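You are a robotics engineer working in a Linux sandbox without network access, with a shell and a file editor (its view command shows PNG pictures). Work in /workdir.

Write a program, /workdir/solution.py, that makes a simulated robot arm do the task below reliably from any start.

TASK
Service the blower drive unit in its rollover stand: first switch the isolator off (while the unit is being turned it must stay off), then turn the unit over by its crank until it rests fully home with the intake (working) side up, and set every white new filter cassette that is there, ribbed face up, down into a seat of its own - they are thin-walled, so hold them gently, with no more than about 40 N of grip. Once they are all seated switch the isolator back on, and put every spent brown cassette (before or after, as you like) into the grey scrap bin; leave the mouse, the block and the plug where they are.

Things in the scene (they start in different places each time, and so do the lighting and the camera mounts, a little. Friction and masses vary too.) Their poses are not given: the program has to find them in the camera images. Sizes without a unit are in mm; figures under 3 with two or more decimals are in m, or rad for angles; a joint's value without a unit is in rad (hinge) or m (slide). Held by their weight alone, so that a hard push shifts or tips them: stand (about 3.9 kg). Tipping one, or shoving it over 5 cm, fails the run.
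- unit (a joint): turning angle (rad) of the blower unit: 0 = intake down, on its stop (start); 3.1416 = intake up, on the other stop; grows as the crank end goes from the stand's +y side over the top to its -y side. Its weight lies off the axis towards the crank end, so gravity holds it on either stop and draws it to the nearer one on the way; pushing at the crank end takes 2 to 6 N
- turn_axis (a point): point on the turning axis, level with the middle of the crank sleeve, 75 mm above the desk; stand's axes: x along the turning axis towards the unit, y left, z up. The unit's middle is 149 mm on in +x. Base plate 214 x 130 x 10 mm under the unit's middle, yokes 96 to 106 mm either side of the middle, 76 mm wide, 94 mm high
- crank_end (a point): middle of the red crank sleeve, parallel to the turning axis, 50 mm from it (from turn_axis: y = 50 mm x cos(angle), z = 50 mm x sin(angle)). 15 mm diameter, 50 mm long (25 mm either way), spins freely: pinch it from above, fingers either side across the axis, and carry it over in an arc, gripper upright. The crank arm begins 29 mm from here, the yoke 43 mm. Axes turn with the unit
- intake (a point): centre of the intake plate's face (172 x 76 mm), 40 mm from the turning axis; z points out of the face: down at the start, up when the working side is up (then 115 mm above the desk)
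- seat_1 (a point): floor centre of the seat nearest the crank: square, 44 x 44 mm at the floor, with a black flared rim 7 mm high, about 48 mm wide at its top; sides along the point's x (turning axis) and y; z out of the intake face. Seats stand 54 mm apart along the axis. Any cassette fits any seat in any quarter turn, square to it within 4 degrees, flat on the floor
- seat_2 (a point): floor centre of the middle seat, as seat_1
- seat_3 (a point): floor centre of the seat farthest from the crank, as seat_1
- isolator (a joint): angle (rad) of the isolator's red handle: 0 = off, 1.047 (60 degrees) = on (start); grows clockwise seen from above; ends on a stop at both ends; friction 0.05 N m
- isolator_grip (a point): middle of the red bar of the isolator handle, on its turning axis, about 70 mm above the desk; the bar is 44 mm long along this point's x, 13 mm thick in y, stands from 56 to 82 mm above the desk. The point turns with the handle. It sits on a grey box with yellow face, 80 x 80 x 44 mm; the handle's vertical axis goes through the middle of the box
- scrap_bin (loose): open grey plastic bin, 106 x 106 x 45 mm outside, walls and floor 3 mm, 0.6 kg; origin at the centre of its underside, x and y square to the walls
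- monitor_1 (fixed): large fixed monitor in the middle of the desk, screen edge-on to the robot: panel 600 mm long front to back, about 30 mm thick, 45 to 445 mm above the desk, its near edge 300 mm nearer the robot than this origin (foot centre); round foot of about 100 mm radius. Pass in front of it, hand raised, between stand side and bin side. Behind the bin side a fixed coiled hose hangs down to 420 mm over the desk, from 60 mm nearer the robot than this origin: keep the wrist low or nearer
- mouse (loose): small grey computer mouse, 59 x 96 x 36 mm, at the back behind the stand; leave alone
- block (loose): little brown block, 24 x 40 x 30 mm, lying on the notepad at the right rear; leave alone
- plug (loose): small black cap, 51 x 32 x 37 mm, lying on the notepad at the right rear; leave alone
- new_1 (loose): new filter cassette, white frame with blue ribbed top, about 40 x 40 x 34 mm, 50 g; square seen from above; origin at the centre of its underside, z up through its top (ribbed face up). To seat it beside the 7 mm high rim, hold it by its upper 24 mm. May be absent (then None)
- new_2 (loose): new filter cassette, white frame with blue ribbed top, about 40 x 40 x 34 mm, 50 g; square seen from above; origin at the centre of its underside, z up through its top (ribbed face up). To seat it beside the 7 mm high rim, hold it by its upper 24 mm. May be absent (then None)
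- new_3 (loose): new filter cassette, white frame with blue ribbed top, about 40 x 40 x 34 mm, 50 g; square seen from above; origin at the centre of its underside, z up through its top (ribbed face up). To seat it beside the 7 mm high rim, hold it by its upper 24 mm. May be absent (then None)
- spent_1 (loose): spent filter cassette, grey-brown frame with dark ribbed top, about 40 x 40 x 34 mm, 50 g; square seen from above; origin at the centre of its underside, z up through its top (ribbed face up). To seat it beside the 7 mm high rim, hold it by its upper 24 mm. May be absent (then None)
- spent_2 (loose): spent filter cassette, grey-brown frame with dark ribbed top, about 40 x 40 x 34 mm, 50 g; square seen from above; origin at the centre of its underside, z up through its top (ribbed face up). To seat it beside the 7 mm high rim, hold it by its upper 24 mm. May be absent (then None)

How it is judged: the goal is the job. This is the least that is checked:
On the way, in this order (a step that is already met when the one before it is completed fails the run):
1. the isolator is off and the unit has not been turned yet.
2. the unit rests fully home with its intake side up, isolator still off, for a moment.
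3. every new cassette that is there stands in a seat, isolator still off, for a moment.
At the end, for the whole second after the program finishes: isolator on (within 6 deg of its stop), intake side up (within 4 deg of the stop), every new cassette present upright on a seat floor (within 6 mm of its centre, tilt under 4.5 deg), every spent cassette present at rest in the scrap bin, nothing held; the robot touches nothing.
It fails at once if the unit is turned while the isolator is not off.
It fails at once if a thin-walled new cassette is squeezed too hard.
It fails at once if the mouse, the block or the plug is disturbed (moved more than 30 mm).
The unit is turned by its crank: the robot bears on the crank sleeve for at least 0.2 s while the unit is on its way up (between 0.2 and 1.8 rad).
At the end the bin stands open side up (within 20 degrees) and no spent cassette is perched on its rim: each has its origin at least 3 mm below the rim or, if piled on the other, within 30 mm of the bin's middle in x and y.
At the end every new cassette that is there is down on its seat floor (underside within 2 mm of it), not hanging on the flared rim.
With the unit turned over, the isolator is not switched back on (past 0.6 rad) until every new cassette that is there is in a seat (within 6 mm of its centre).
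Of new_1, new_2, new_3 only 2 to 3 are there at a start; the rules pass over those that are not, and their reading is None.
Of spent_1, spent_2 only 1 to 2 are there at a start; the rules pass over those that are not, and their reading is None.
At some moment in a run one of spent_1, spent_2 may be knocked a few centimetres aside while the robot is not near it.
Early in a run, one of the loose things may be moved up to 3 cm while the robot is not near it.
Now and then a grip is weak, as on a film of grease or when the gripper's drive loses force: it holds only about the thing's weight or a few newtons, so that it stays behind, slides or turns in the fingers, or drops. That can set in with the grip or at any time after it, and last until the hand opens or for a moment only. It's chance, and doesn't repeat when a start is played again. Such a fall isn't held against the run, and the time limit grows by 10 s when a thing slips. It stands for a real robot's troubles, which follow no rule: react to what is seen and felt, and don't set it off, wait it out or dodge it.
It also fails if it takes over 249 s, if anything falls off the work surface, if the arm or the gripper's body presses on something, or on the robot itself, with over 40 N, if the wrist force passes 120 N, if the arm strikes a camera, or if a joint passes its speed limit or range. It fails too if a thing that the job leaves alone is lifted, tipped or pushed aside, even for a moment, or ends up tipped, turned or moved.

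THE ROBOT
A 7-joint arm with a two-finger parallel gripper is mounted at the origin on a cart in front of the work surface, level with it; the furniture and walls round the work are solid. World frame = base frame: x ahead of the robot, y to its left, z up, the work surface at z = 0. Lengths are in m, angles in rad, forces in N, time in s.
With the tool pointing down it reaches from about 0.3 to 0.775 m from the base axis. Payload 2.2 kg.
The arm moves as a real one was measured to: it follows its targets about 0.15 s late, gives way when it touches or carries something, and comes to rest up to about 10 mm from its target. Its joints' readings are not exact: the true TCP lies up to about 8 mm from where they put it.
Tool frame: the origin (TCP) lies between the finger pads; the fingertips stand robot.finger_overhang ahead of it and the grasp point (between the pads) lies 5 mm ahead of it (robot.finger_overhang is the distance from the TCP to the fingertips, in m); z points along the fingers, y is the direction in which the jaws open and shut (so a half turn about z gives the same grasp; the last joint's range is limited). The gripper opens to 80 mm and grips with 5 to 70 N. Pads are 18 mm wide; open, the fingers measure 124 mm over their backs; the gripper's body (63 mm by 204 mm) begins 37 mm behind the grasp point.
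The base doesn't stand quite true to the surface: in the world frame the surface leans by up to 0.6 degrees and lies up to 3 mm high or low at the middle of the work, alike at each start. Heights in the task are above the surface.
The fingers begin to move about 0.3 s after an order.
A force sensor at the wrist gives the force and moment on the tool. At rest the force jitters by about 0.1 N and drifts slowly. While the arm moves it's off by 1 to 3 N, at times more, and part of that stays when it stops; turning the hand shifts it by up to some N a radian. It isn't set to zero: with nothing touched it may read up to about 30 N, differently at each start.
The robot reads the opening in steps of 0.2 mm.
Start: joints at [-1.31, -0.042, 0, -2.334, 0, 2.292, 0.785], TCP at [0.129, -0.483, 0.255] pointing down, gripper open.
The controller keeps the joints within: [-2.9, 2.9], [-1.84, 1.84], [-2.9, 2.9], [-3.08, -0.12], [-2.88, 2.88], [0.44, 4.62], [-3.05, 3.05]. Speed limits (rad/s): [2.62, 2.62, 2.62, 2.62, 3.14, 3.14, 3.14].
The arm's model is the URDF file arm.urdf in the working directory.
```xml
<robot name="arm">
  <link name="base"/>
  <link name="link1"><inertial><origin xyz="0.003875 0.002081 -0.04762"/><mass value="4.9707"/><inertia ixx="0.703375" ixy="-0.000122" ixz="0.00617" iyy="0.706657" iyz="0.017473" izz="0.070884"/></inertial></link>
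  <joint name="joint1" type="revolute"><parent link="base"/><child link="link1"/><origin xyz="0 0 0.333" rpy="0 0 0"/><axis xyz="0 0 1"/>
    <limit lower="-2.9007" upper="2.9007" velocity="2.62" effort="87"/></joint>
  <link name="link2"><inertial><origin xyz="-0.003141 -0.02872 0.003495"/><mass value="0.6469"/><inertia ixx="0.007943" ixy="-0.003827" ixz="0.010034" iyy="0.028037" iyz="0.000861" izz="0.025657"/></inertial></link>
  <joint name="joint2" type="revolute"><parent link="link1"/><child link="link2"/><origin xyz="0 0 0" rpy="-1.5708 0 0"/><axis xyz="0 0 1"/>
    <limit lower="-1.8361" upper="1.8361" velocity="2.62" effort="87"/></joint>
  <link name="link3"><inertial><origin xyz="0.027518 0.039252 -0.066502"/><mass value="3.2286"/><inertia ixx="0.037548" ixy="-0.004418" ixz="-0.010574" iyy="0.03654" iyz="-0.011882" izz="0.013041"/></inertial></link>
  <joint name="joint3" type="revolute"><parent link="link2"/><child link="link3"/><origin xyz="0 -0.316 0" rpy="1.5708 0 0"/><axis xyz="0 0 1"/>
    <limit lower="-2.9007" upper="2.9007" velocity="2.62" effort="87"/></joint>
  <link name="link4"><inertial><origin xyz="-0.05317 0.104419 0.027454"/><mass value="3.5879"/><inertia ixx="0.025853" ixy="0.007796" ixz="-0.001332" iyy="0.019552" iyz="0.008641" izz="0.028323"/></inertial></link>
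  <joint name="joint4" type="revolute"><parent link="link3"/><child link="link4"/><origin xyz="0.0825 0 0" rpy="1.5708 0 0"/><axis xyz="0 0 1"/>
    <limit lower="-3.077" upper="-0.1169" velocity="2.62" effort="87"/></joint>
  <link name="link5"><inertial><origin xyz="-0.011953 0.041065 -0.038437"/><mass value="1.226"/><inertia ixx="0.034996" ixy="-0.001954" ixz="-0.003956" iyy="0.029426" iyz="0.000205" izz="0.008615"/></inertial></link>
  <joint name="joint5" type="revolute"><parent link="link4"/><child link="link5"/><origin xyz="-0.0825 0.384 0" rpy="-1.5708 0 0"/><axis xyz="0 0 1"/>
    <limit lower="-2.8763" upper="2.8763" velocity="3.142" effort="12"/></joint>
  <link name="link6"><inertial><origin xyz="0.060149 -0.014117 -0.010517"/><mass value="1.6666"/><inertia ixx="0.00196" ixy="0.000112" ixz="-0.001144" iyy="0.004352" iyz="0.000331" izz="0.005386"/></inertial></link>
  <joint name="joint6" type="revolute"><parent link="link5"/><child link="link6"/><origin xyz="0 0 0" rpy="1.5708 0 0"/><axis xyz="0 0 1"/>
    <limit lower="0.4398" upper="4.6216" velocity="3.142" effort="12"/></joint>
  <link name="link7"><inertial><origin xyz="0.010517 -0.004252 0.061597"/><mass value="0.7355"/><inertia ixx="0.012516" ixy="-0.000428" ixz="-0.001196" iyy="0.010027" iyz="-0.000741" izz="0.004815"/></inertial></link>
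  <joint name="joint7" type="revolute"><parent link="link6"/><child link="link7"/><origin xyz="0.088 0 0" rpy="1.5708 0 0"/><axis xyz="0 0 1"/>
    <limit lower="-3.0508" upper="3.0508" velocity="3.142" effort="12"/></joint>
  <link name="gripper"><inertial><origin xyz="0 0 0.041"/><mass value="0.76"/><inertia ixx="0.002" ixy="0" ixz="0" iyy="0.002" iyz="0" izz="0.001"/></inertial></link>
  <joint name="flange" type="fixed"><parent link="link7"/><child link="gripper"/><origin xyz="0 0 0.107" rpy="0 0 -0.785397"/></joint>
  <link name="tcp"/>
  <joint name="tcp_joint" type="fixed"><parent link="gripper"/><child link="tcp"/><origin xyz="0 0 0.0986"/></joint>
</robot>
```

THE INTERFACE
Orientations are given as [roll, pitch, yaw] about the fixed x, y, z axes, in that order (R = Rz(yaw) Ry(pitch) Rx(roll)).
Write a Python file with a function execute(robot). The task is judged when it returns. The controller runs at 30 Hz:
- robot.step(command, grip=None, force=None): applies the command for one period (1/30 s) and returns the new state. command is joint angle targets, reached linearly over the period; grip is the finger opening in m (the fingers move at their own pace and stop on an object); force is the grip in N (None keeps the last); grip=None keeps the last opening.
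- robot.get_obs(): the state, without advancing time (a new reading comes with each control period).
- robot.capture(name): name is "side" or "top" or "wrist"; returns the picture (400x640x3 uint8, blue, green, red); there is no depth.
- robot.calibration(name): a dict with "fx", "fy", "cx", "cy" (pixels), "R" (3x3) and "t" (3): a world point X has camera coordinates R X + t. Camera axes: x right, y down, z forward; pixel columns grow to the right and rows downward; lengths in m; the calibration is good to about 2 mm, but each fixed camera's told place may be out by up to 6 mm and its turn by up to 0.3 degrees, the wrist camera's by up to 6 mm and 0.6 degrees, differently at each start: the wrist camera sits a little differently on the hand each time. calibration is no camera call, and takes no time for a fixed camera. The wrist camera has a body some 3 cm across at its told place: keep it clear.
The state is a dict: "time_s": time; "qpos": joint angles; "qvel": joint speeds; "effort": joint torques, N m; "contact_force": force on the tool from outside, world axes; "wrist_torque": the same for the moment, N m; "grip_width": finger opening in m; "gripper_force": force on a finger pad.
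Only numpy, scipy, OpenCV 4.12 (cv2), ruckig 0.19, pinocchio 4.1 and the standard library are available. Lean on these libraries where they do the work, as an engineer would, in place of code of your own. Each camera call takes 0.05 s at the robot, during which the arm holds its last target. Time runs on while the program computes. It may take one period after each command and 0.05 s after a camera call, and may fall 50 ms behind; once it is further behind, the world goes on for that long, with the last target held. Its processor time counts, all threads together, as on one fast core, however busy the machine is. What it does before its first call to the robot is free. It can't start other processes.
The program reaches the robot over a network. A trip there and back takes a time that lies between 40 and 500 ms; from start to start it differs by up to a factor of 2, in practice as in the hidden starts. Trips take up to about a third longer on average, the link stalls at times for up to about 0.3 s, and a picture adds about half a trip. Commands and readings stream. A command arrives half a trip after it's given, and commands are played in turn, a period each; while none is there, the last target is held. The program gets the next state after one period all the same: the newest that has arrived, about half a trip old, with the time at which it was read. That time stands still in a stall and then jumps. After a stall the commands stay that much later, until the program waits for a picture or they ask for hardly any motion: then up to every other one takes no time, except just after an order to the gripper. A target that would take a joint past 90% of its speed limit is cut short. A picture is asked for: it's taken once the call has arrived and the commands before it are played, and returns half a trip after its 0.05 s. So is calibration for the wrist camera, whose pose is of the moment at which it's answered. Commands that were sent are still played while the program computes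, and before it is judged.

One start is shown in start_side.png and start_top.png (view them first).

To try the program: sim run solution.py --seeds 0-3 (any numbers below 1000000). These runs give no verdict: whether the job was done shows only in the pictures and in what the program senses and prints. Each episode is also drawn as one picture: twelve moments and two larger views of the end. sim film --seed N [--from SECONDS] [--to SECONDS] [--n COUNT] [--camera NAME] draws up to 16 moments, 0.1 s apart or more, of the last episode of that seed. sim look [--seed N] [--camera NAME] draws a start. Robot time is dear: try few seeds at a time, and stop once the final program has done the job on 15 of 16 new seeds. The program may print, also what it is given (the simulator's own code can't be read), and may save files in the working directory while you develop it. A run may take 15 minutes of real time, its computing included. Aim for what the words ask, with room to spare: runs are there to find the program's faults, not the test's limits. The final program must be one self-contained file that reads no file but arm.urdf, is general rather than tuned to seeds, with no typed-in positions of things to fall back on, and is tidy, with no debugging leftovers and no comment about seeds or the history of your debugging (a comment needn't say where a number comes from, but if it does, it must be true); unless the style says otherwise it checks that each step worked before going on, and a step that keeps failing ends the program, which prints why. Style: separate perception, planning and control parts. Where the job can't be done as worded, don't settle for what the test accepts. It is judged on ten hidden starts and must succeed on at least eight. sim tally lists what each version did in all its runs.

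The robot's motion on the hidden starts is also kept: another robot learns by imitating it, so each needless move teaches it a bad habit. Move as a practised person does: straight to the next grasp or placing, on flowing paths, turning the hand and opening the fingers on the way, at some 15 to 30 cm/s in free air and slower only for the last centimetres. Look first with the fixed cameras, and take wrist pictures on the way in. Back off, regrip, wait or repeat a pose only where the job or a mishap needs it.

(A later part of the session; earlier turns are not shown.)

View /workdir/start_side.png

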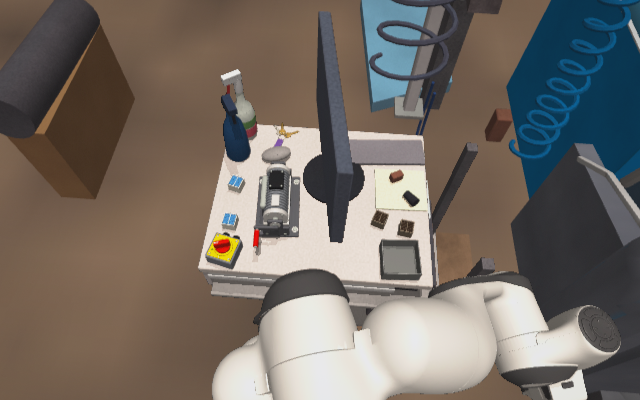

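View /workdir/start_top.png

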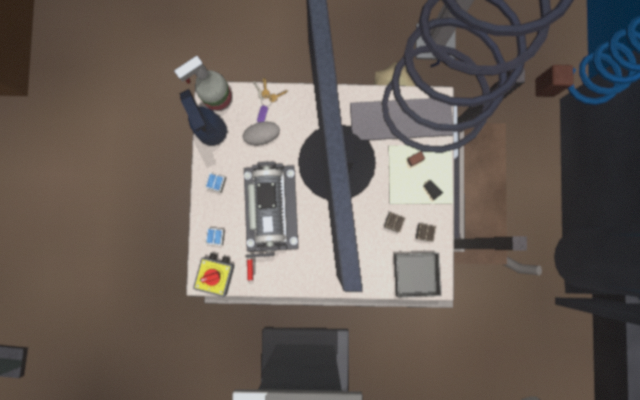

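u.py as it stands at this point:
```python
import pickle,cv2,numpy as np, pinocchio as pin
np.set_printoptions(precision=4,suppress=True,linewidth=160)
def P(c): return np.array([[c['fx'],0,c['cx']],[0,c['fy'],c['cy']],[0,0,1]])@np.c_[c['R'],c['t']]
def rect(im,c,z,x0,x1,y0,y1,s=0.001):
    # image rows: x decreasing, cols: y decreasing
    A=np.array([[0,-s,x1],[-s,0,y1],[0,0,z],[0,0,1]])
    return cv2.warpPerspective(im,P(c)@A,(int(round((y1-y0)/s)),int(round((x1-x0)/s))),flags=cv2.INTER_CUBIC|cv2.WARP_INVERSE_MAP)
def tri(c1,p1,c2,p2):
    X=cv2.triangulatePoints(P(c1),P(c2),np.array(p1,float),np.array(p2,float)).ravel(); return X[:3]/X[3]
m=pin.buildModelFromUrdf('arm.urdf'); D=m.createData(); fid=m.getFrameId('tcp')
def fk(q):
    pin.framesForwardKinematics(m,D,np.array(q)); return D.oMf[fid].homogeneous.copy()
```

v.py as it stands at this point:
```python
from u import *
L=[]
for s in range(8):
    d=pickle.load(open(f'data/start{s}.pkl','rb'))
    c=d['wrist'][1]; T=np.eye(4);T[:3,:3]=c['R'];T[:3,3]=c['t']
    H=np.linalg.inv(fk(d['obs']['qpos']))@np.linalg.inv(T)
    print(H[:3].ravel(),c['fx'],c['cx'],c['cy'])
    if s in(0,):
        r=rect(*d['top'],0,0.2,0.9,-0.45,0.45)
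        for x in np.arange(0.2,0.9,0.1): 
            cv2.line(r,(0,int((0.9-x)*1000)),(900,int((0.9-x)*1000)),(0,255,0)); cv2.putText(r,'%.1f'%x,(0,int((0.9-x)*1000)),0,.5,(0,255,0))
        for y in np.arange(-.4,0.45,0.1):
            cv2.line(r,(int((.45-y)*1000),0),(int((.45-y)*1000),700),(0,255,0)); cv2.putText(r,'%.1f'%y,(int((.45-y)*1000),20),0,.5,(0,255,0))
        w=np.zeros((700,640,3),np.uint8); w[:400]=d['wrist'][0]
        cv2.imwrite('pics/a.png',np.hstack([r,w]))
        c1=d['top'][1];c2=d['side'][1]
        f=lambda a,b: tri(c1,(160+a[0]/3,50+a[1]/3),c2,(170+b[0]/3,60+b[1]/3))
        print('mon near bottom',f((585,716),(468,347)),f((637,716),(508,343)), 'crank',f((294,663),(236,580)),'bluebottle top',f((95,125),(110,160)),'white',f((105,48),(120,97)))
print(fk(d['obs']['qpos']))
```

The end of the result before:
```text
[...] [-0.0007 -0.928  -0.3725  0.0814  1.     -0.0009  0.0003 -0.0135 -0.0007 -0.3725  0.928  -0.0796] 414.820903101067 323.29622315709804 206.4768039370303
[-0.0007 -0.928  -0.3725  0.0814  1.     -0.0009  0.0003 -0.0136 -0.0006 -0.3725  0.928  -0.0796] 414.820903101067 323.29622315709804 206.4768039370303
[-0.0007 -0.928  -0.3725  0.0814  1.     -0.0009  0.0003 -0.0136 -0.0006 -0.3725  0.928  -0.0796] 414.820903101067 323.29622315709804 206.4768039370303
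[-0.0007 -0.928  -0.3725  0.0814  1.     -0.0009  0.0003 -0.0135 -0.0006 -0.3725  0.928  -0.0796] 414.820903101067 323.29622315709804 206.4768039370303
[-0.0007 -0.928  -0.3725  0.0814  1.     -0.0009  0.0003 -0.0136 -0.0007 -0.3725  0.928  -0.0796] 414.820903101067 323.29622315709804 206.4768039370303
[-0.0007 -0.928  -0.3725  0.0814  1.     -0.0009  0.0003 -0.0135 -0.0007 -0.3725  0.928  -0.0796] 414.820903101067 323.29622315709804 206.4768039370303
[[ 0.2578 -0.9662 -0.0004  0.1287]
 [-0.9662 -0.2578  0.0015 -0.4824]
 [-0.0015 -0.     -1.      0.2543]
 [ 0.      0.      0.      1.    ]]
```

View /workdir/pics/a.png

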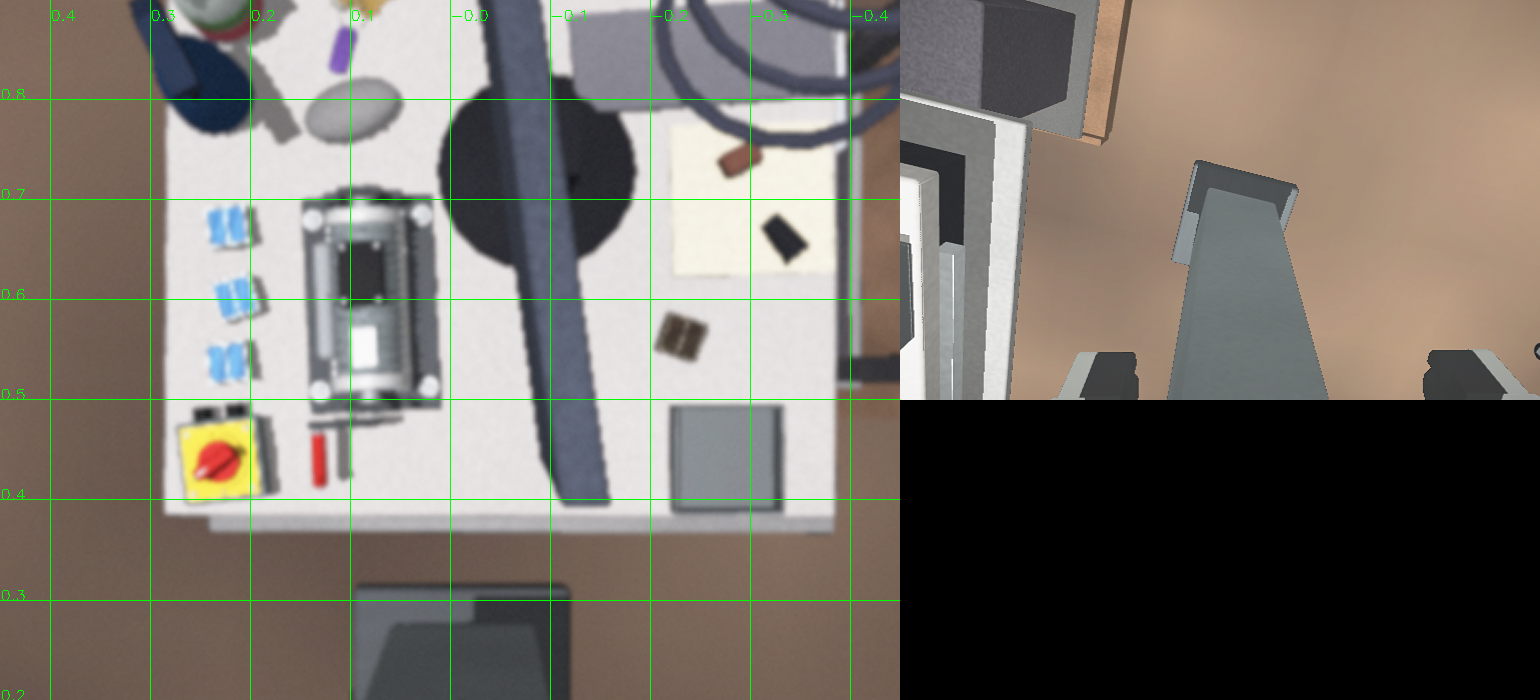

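```bash
cd /workdir; cat >> u.py <<'E'
SPH={3:[(0,0,-.06,.06),(0,0,-.11,.06),(.0825,.06,0,.056),(.0825,.02,0,.056)],
4:[(0,0,.02,.056),(0,0,.06,.056),(-.0825,.095,0,.06),(-.0825,.06,0,.056)],
5:[(0,0,-.22,.06),(0,.05,-.18,.045),(0,.08,-.14,.035),(0,.085,-.10,.035),(0,.09,-.06,.038),(0,.055,0,.056),(0,.08,0,.052)],
6:[(0,0,0,.055),(.088,.035,0,.05),(.088,-.01,0,.05)],
7:[(0,0,.07,.048),(.04,.04,.08,.03),(.05,.05,.085,.025)]}
def spheres(q):
    fk(q); return np.array([[*D.oMi[j].act(np.array(s[:3])),s[3]] for j in SPH for s in SPH[j]])
def ik(p,R,q3,q0):
    q=np.array(q0,float); q[2]=q3; idx=[0,1,3,4,5,6]
    for i in range(100):
        T=fk(q); e=np.r_[p-T[:3,3],pin.log3(R@T[:3,:3].T)]
        if np.abs(e).max()<1e-6: break
        J=pin.computeFrameJacobian(m,D,q,fid,pin.LOCAL_WORLD_ALIGNED)[:,idx]
        dq=np.linalg.solve(J.T@J+1e-5*np.eye(6),J.T@e); q[idx]+=dq*min(1,.3/np.abs(dq).max())
    return q
def down(yaw): return pin.rpy.rpyToMatrix(np.pi,0,yaw)
E
cat > v.py <<'E'
from u import *
d=pickle.load(open('data/start1.pkl','rb')); im,c=d['side']; im=cv2.resize(im,None,fx=2.5,fy=2.5)
for s in spheres(d['obs']['qpos']):
    X=c['R']@s[:3]+c['t']; cv2.circle(im,(int(2.5*(c['fx']*X[0]/X[2]+c['cx'])),int(2.5*(c['fy']*X[1]/X[2]+c['cy']))),int(2.5*c['fx']*s[3]/X[2]),(0,0,255))
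cv2.imwrite('pics/a.png',im)
d=pickle.load(open('data/start0.pkl','rb'))
cv2.imwrite('pics/b.png',np.vstack([d['top'][0],d['side'][0]]))
def mon(S):
    a=0.08; x=S[:,:3]-[.73,-.08,.245]; R=pin.rpy.rpyToMatrix(0,0,a); x=x@R
    return (np.linalg.norm(np.maximum(np.abs(x)-[.3,.015,.2],0),axis=1)-S[:,3]).min()
for p in [(.56,-.23,.025),(.56,-.2,.025),(.56,-.23,.15),(.55,-.32,.025),(.44,-.27,.07),(.44,.03,.08),(.54,.08,.14),(.65,.08,.14),(.65,.08,.25),(.31,-.08,.25),(.33,-.08,.25),(.33,-.12,.15)]:
    print(p,[ (q3,round(mon(spheres(ik(np.array(p),down(0),q3,[0,0,0,-2.3,0,2.3,.8]))),3)) for q3 in (-.9,-.6,-.3,0,.3,.6,.9)])
E
python v.py
```

View /workdir/pics/a.png

View /workdir/pics/b.png

```text
(0.56, -0.23, 0.025) [(-0.9, np.float64(-0.045)), (-0.6, np.float64(-0.049)), (-0.3, np.float64(-0.049)), (0, np.float64(-0.042)), (0.3, np.float64(-0.03)), (0.6, np.float64(-0.01)), (0.9, np.float64(0.005))]
(0.56, -0.2, 0.025) [(-0.9, np.float64(-0.056)), (-0.6, np.float64(-0.056)), (-0.3, np.float64(-0.056)), (0, np.float64(-0.052)), (0.3, np.float64(-0.052)), (0.6, np.float64(-0.035)), (0.9, np.float64(-0.018))]
(0.56, -0.23, 0.15) [(-0.9, np.float64(-0.05)), (-0.6, np.float64(-0.049)), (-0.3, np.float64(-0.047)), (0, np.float64(-0.042)), (0.3, np.float64(-0.038)), (0.6, np.float64(-0.032)), (0.9, np.float64(-0.015))]
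(0.55, -0.32, 0.025) [(-0.9, np.float64(-0.057)), (-0.6, np.float64(-0.044)), (-0.3, np.float64(-0.01)), (0, np.float64(0.016)), (0.3, np.float64(0.044)), (0.6, np.float64(0.063)), (0.9, np.float64(0.077))]
(0.44, -0.27, 0.07) [(-0.9, np.float64(-0.035)), (-0.6, np.float64(-0.035)), (-0.3, np.float64(-0.023)), (0, np.float64(-0.007)), (0.3, np.float64(0.014)), (0.6, np.float64(0.039)), (0.9, np.float64(0.064))]
(0.44, 0.03, 0.08) [(-0.9, np.float64(0.022)), (-0.6, np.float64(0.022)), (-0.3, np.float64(0.022)), (0, np.float64(0.022)), (0.3, np.float64(0.022)), (0.6, np.float64(0.022)), (0.9, np.float64(0.022))]
(0.54, 0.08, 0.14) [(-0.9, np.float64(0.064)), (-0.6, np.float64(0.064)), (-0.3, np.float64(0.064)), (0, np.float64(0.064)), (0.3, np.float64(0.064)), (0.6, np.float64(0.064)), (0.9, np.float64(0.062))]
(0.65, 0.08, 0.14) [(-0.9, np.float64(0.055)), (-0.6, np.float64(0.055)), (-0.3, np.float64(0.055)), (0, np.float64(0.055)), (0.3, np.float64(0.055)), (0.6, np.float64(0.022)), (0.9, np.float64(-0.024))]
(0.65, 0.08, 0.25) [(-0.9, np.float64(0.055)), (-0.6, np.float64(0.055)), (-0.3, np.float64(0.055)), (0, np.float64(0.055)), (0.3, np.float64(0.055)), (0.6, np.float64(0.055)), (0.9, np.float64(0.055))]
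(0.31, -0.08, 0.25) [(-0.9, np.float64(0.07)), (-0.6, np.float64(0.07)), (-0.3, np.float64(0.07)), (0, np.float64(0.07)), (0.3, np.float64(0.07)), (0.6, np.float64(0.07)), (0.9, np.float64(0.07))]
(0.33, -0.08, 0.25) [(-0.9, np.float64(0.05)), (-0.6, np.float64(0.05)), (-0.3, np.float64(0.05)), (0, np.float64(0.05)), (0.3, np.float64(0.05)), (0.6, np.float64(0.05)), (0.9, np.float64(0.05))]
(0.33, -0.12, 0.15) [(-0.9, np.float64(0.052)), (-0.6, np.float64(0.052)), (-0.3, np.float64(0.052)), (0, np.float64(0.052)), (0.3, np.float64(0.052)), (0.6, np.float64(0.052)), (0.9, np.float64(0.052))]
```

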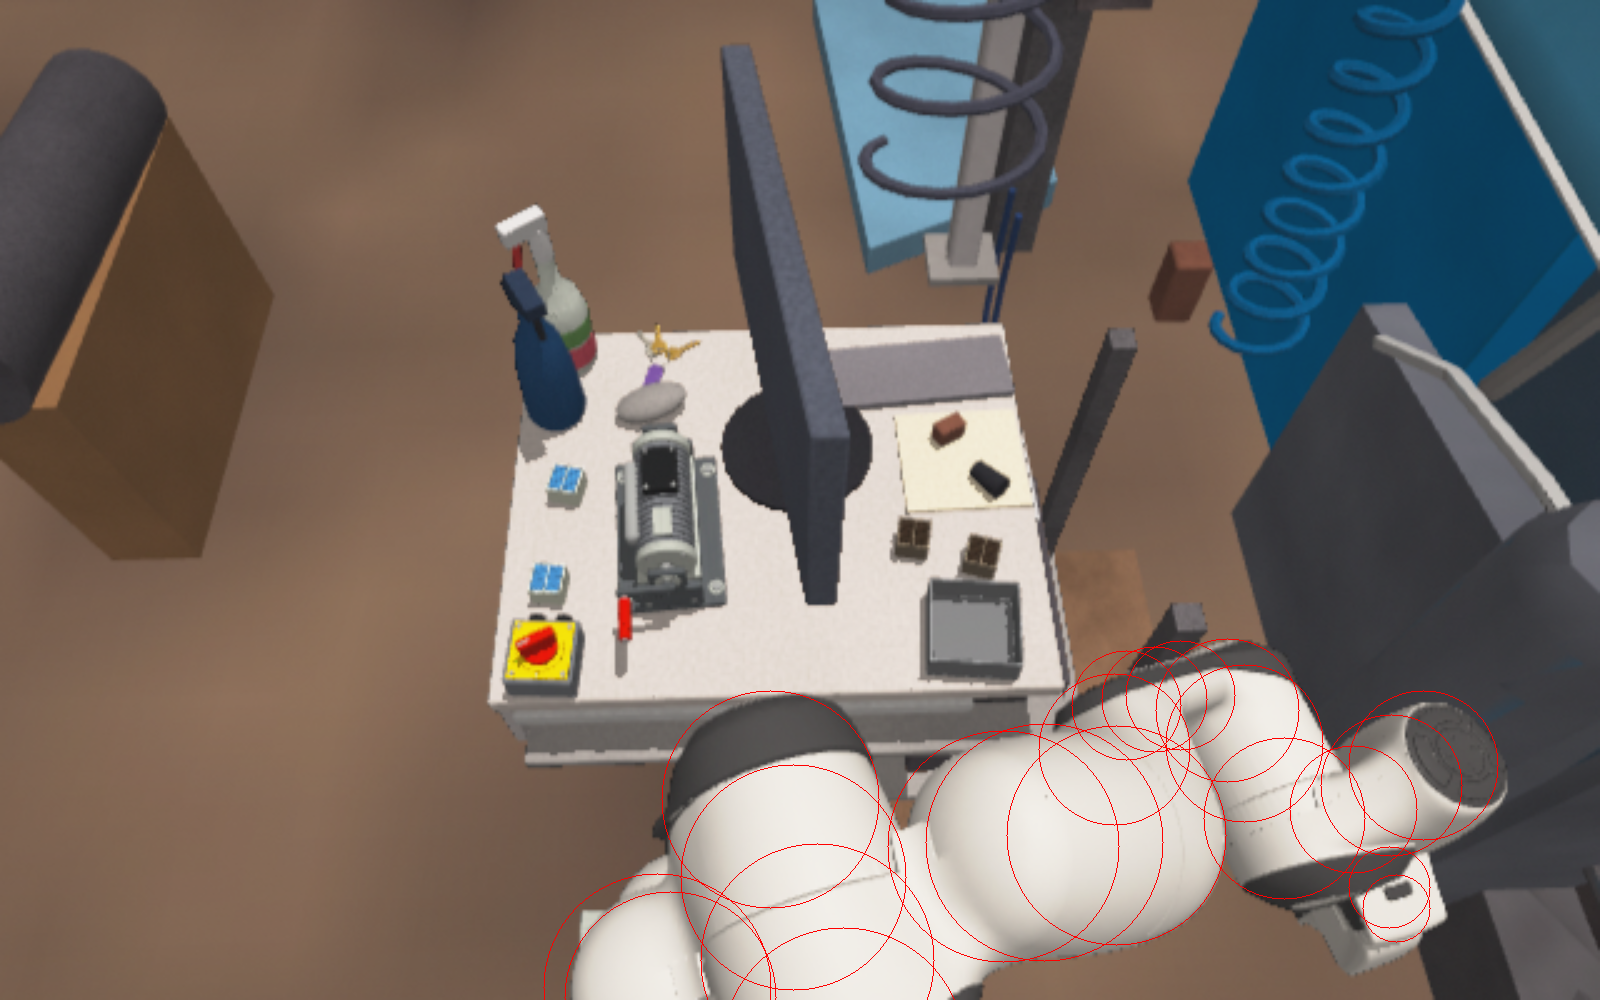

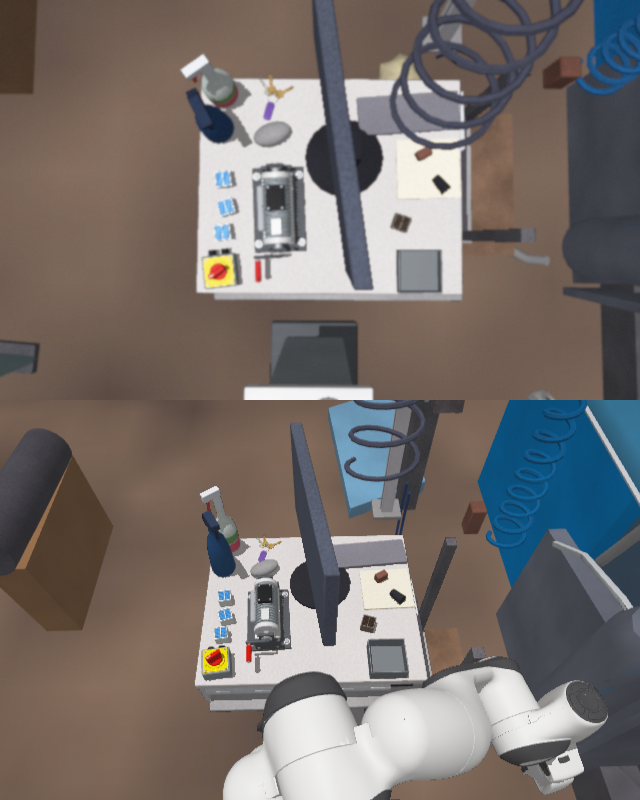

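```bash
cd /workdir; cat > v.py <<'E'
from u import *
d=pickle.load(open('data/start0.pkl','rb')); c1=d['top'][1];c2=d['side'][1];c3=d['wrist'][1]
print('post',tri(c1,(528,236),c2,(450,141)), 'hose',tri(c1,(450,146),c2,(385,79)))
def ray(c,p,z):
    o=-c['R'].T@c['t']; v=c['R'].T@[(p[0]-c['cx'])/c['fx'],(p[1]-c['cy'])/c['fy'],1]; return o+v*(z-o[2])/v[2]
for z in(-.9,-.7,-.4,-.2,0,.2): print(z,ray(c3,(345,195),z),ray(c2,(484,260),z),ray(c1,(528,236),z),ray(c1,(535,260),z))
def mon(S):
    a=0.08; x=S[:,:3]-[.73,-.08,.245]; R=pin.rpy.rpyToMatrix(0,0,a); x=x@R
    return (np.linalg.norm(np.maximum(np.abs(x)-[.3,.015,.2],0),axis=1)-S[:,3]).min()
for p in [(.56,-.23,.025),(.56,-.2,.025),(.56,-.23,.12),(.55,-.32,.025),(.44,-.27,.07)]:
  for tilt in (0,.15,.3):
    print(p,tilt,[ (q3,float(round(mon(spheres(ik(np.array(p),pin.rpy.rpyToMatrix(tilt,0,0)@down(0),q3,[-.4-q3,0.2,0,-2.3,0,2.3,.8]))),3))) for q3 in (0,.3,.6,.9,1.2,1.5,1.8)])
for q3 in (.9,1.2,1.5): print(ik(np.array((.56,-.23,.025)),down(0),q3,[-.4-q3,0.2,0,-2.3,0,2.3,.8]),D.oMi[4].translation)
E
python v.py
```

```text
post [ 0.533  -0.3832  0.4277] hose [ 0.6852 -0.2424  0.4706]
-0.9 [-0.0223 -0.1327 -0.9   ] [ 0.8344 -0.927  -0.9   ] [ 0.5228 -0.8937 -0.9   ] [ 0.4229 -0.921  -0.9   ]
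-0.7 [ 0.0077 -0.2016 -0.7   ] [ 0.745  -0.8442 -0.7   ] [ 0.5243 -0.8184 -0.7   ] [ 0.4332 -0.8433 -0.7   ]
-0.4 [ 0.0527 -0.3049 -0.4   ] [ 0.6109 -0.72   -0.4   ] [ 0.5266 -0.7054 -0.4   ] [ 0.4485 -0.7267 -0.4   ]
-0.2 [ 0.0828 -0.3738 -0.2   ] [ 0.5215 -0.6372 -0.2   ] [ 0.5282 -0.63   -0.2   ] [ 0.4588 -0.6489 -0.2   ]
0 [ 0.1128 -0.4427  0.    ] [ 0.432  -0.5544  0.    ] [ 0.5297 -0.5547  0.    ] [ 0.469  -0.5712  0.    ]
0.2 [ 0.1428 -0.5116  0.2   ] [ 0.3426 -0.4717  0.2   ] [ 0.5312 -0.4793  0.2   ] [ 0.4793 -0.4935  0.2   ]
(0.56, -0.23, 0.025) 0 [(0, -0.042), (0.3, -0.03), (0.6, -0.01), (0.9, 0.005), (1.2, 0.015), (1.5, 0.012), (1.8, -0.042)]
(0.56, -0.23, 0.025) 0.15 [(0, -0.033), (0.3, -0.012), (0.6, 0.004), (0.9, 0.021), (1.2, 0.034), (1.5, 0.037), (1.8, -0.038)]
(0.56, -0.23, 0.025) 0.3 [(0, -0.007), (0.3, 0.014), (0.6, 0.026), (0.9, 0.041), (1.2, 0.056), (1.5, 0.062), (1.8, -0.035)]
(0.56, -0.2, 0.025) 0 [(0, -0.052), (0.3, -0.052), (0.6, -0.035), (0.9, -0.018), (1.2, -0.009), (1.5, -0.012), (1.8, -0.056)]
(0.56, -0.2, 0.025) 0.15 [(0, -0.046), (0.3, -0.038), (0.6, -0.023), (0.9, -0.004), (1.2, 0.011), (1.5, 0.013), (1.8, -0.039)]
(0.56, -0.2, 0.025) 0.3 [(0, -0.03), (0.3, -0.012), (0.6, -0.003), (0.9, 0.014), (1.2, 0.031), (1.5, 0.038), (1.8, -0.038)]
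(0.56, -0.23, 0.12) 0 [(0, -0.042), (0.3, -0.038), (0.6, -0.026), (0.9, -0.01), (1.2, 0.006), (1.5, 0.015), (1.8, -0.043)]
(0.56, -0.23, 0.12) 0.15 [(0, -0.033), (0.3, -0.023), (0.6, -0.007), (0.9, 0.009), (1.2, 0.026), (1.5, 0.039), (1.8, -0.038)]
(0.56, -0.23, 0.12) 0.3 [(0, -0.011), (0.3, 0.002), (0.6, 0.019), (0.9, 0.032), (1.2, 0.049), (1.5, 0.063), (1.8, -0.035)]
(0.55, -0.32, 0.025) 0 [(0, 0.016), (0.3, 0.044), (0.6, 0.063), (0.9, 0.077), (1.2, 0.085), (1.5, 0.084), (1.8, -0.035)]
(0.55, -0.32, 0.025) 0.15 [(0, 0.039), (0.3, 0.06), (0.6, 0.081), (0.9, 0.096), (1.2, 0.106), (1.5, 0.109), (1.8, -0.045)]
(0.55, -0.32, 0.025) 0.3 [(0, 0.063), (0.3, 0.085), (0.6, 0.106), (0.9, 0.12), (1.2, 0.13), (1.5, 0.135), (1.8, -0.06)]
(0.44, -0.27, 0.07) 0 [(0, -0.007), (0.3, 0.014), (0.6, 0.039), (0.9, 0.064), (1.2, 0.084), (1.5, 0.087), (1.8, -0.038)]
(0.44, -0.27, 0.07) 0.15 [(0, 0.007), (0.3, 0.018), (0.6, 0.034), (0.9, 0.062), (1.2, 0.091), (1.5, 0.103), (1.8, -0.035)]
(0.44, -0.27, 0.07) 0.3 [(0, 0.036), (0.3, 0.044), (0.6, 0.052), (0.9, 0.071), (1.2, 0.103), (1.5, 0.122), (1.8, -0.035)]
[-1.2487  1.009   0.9    -1.8871 -1.0937  2.2992  1.0384] [ 0.1546 -0.2591  0.4579]
[-1.4481  1.3409  1.2    -1.8627 -1.4429  1.9861  1.1297] [ 0.1148 -0.3027  0.3759]
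[-1.5559  1.8214  1.5    -1.8691 -1.8309  1.5634  1.1066] [ 0.0868 -0.3034  0.249 ]
```

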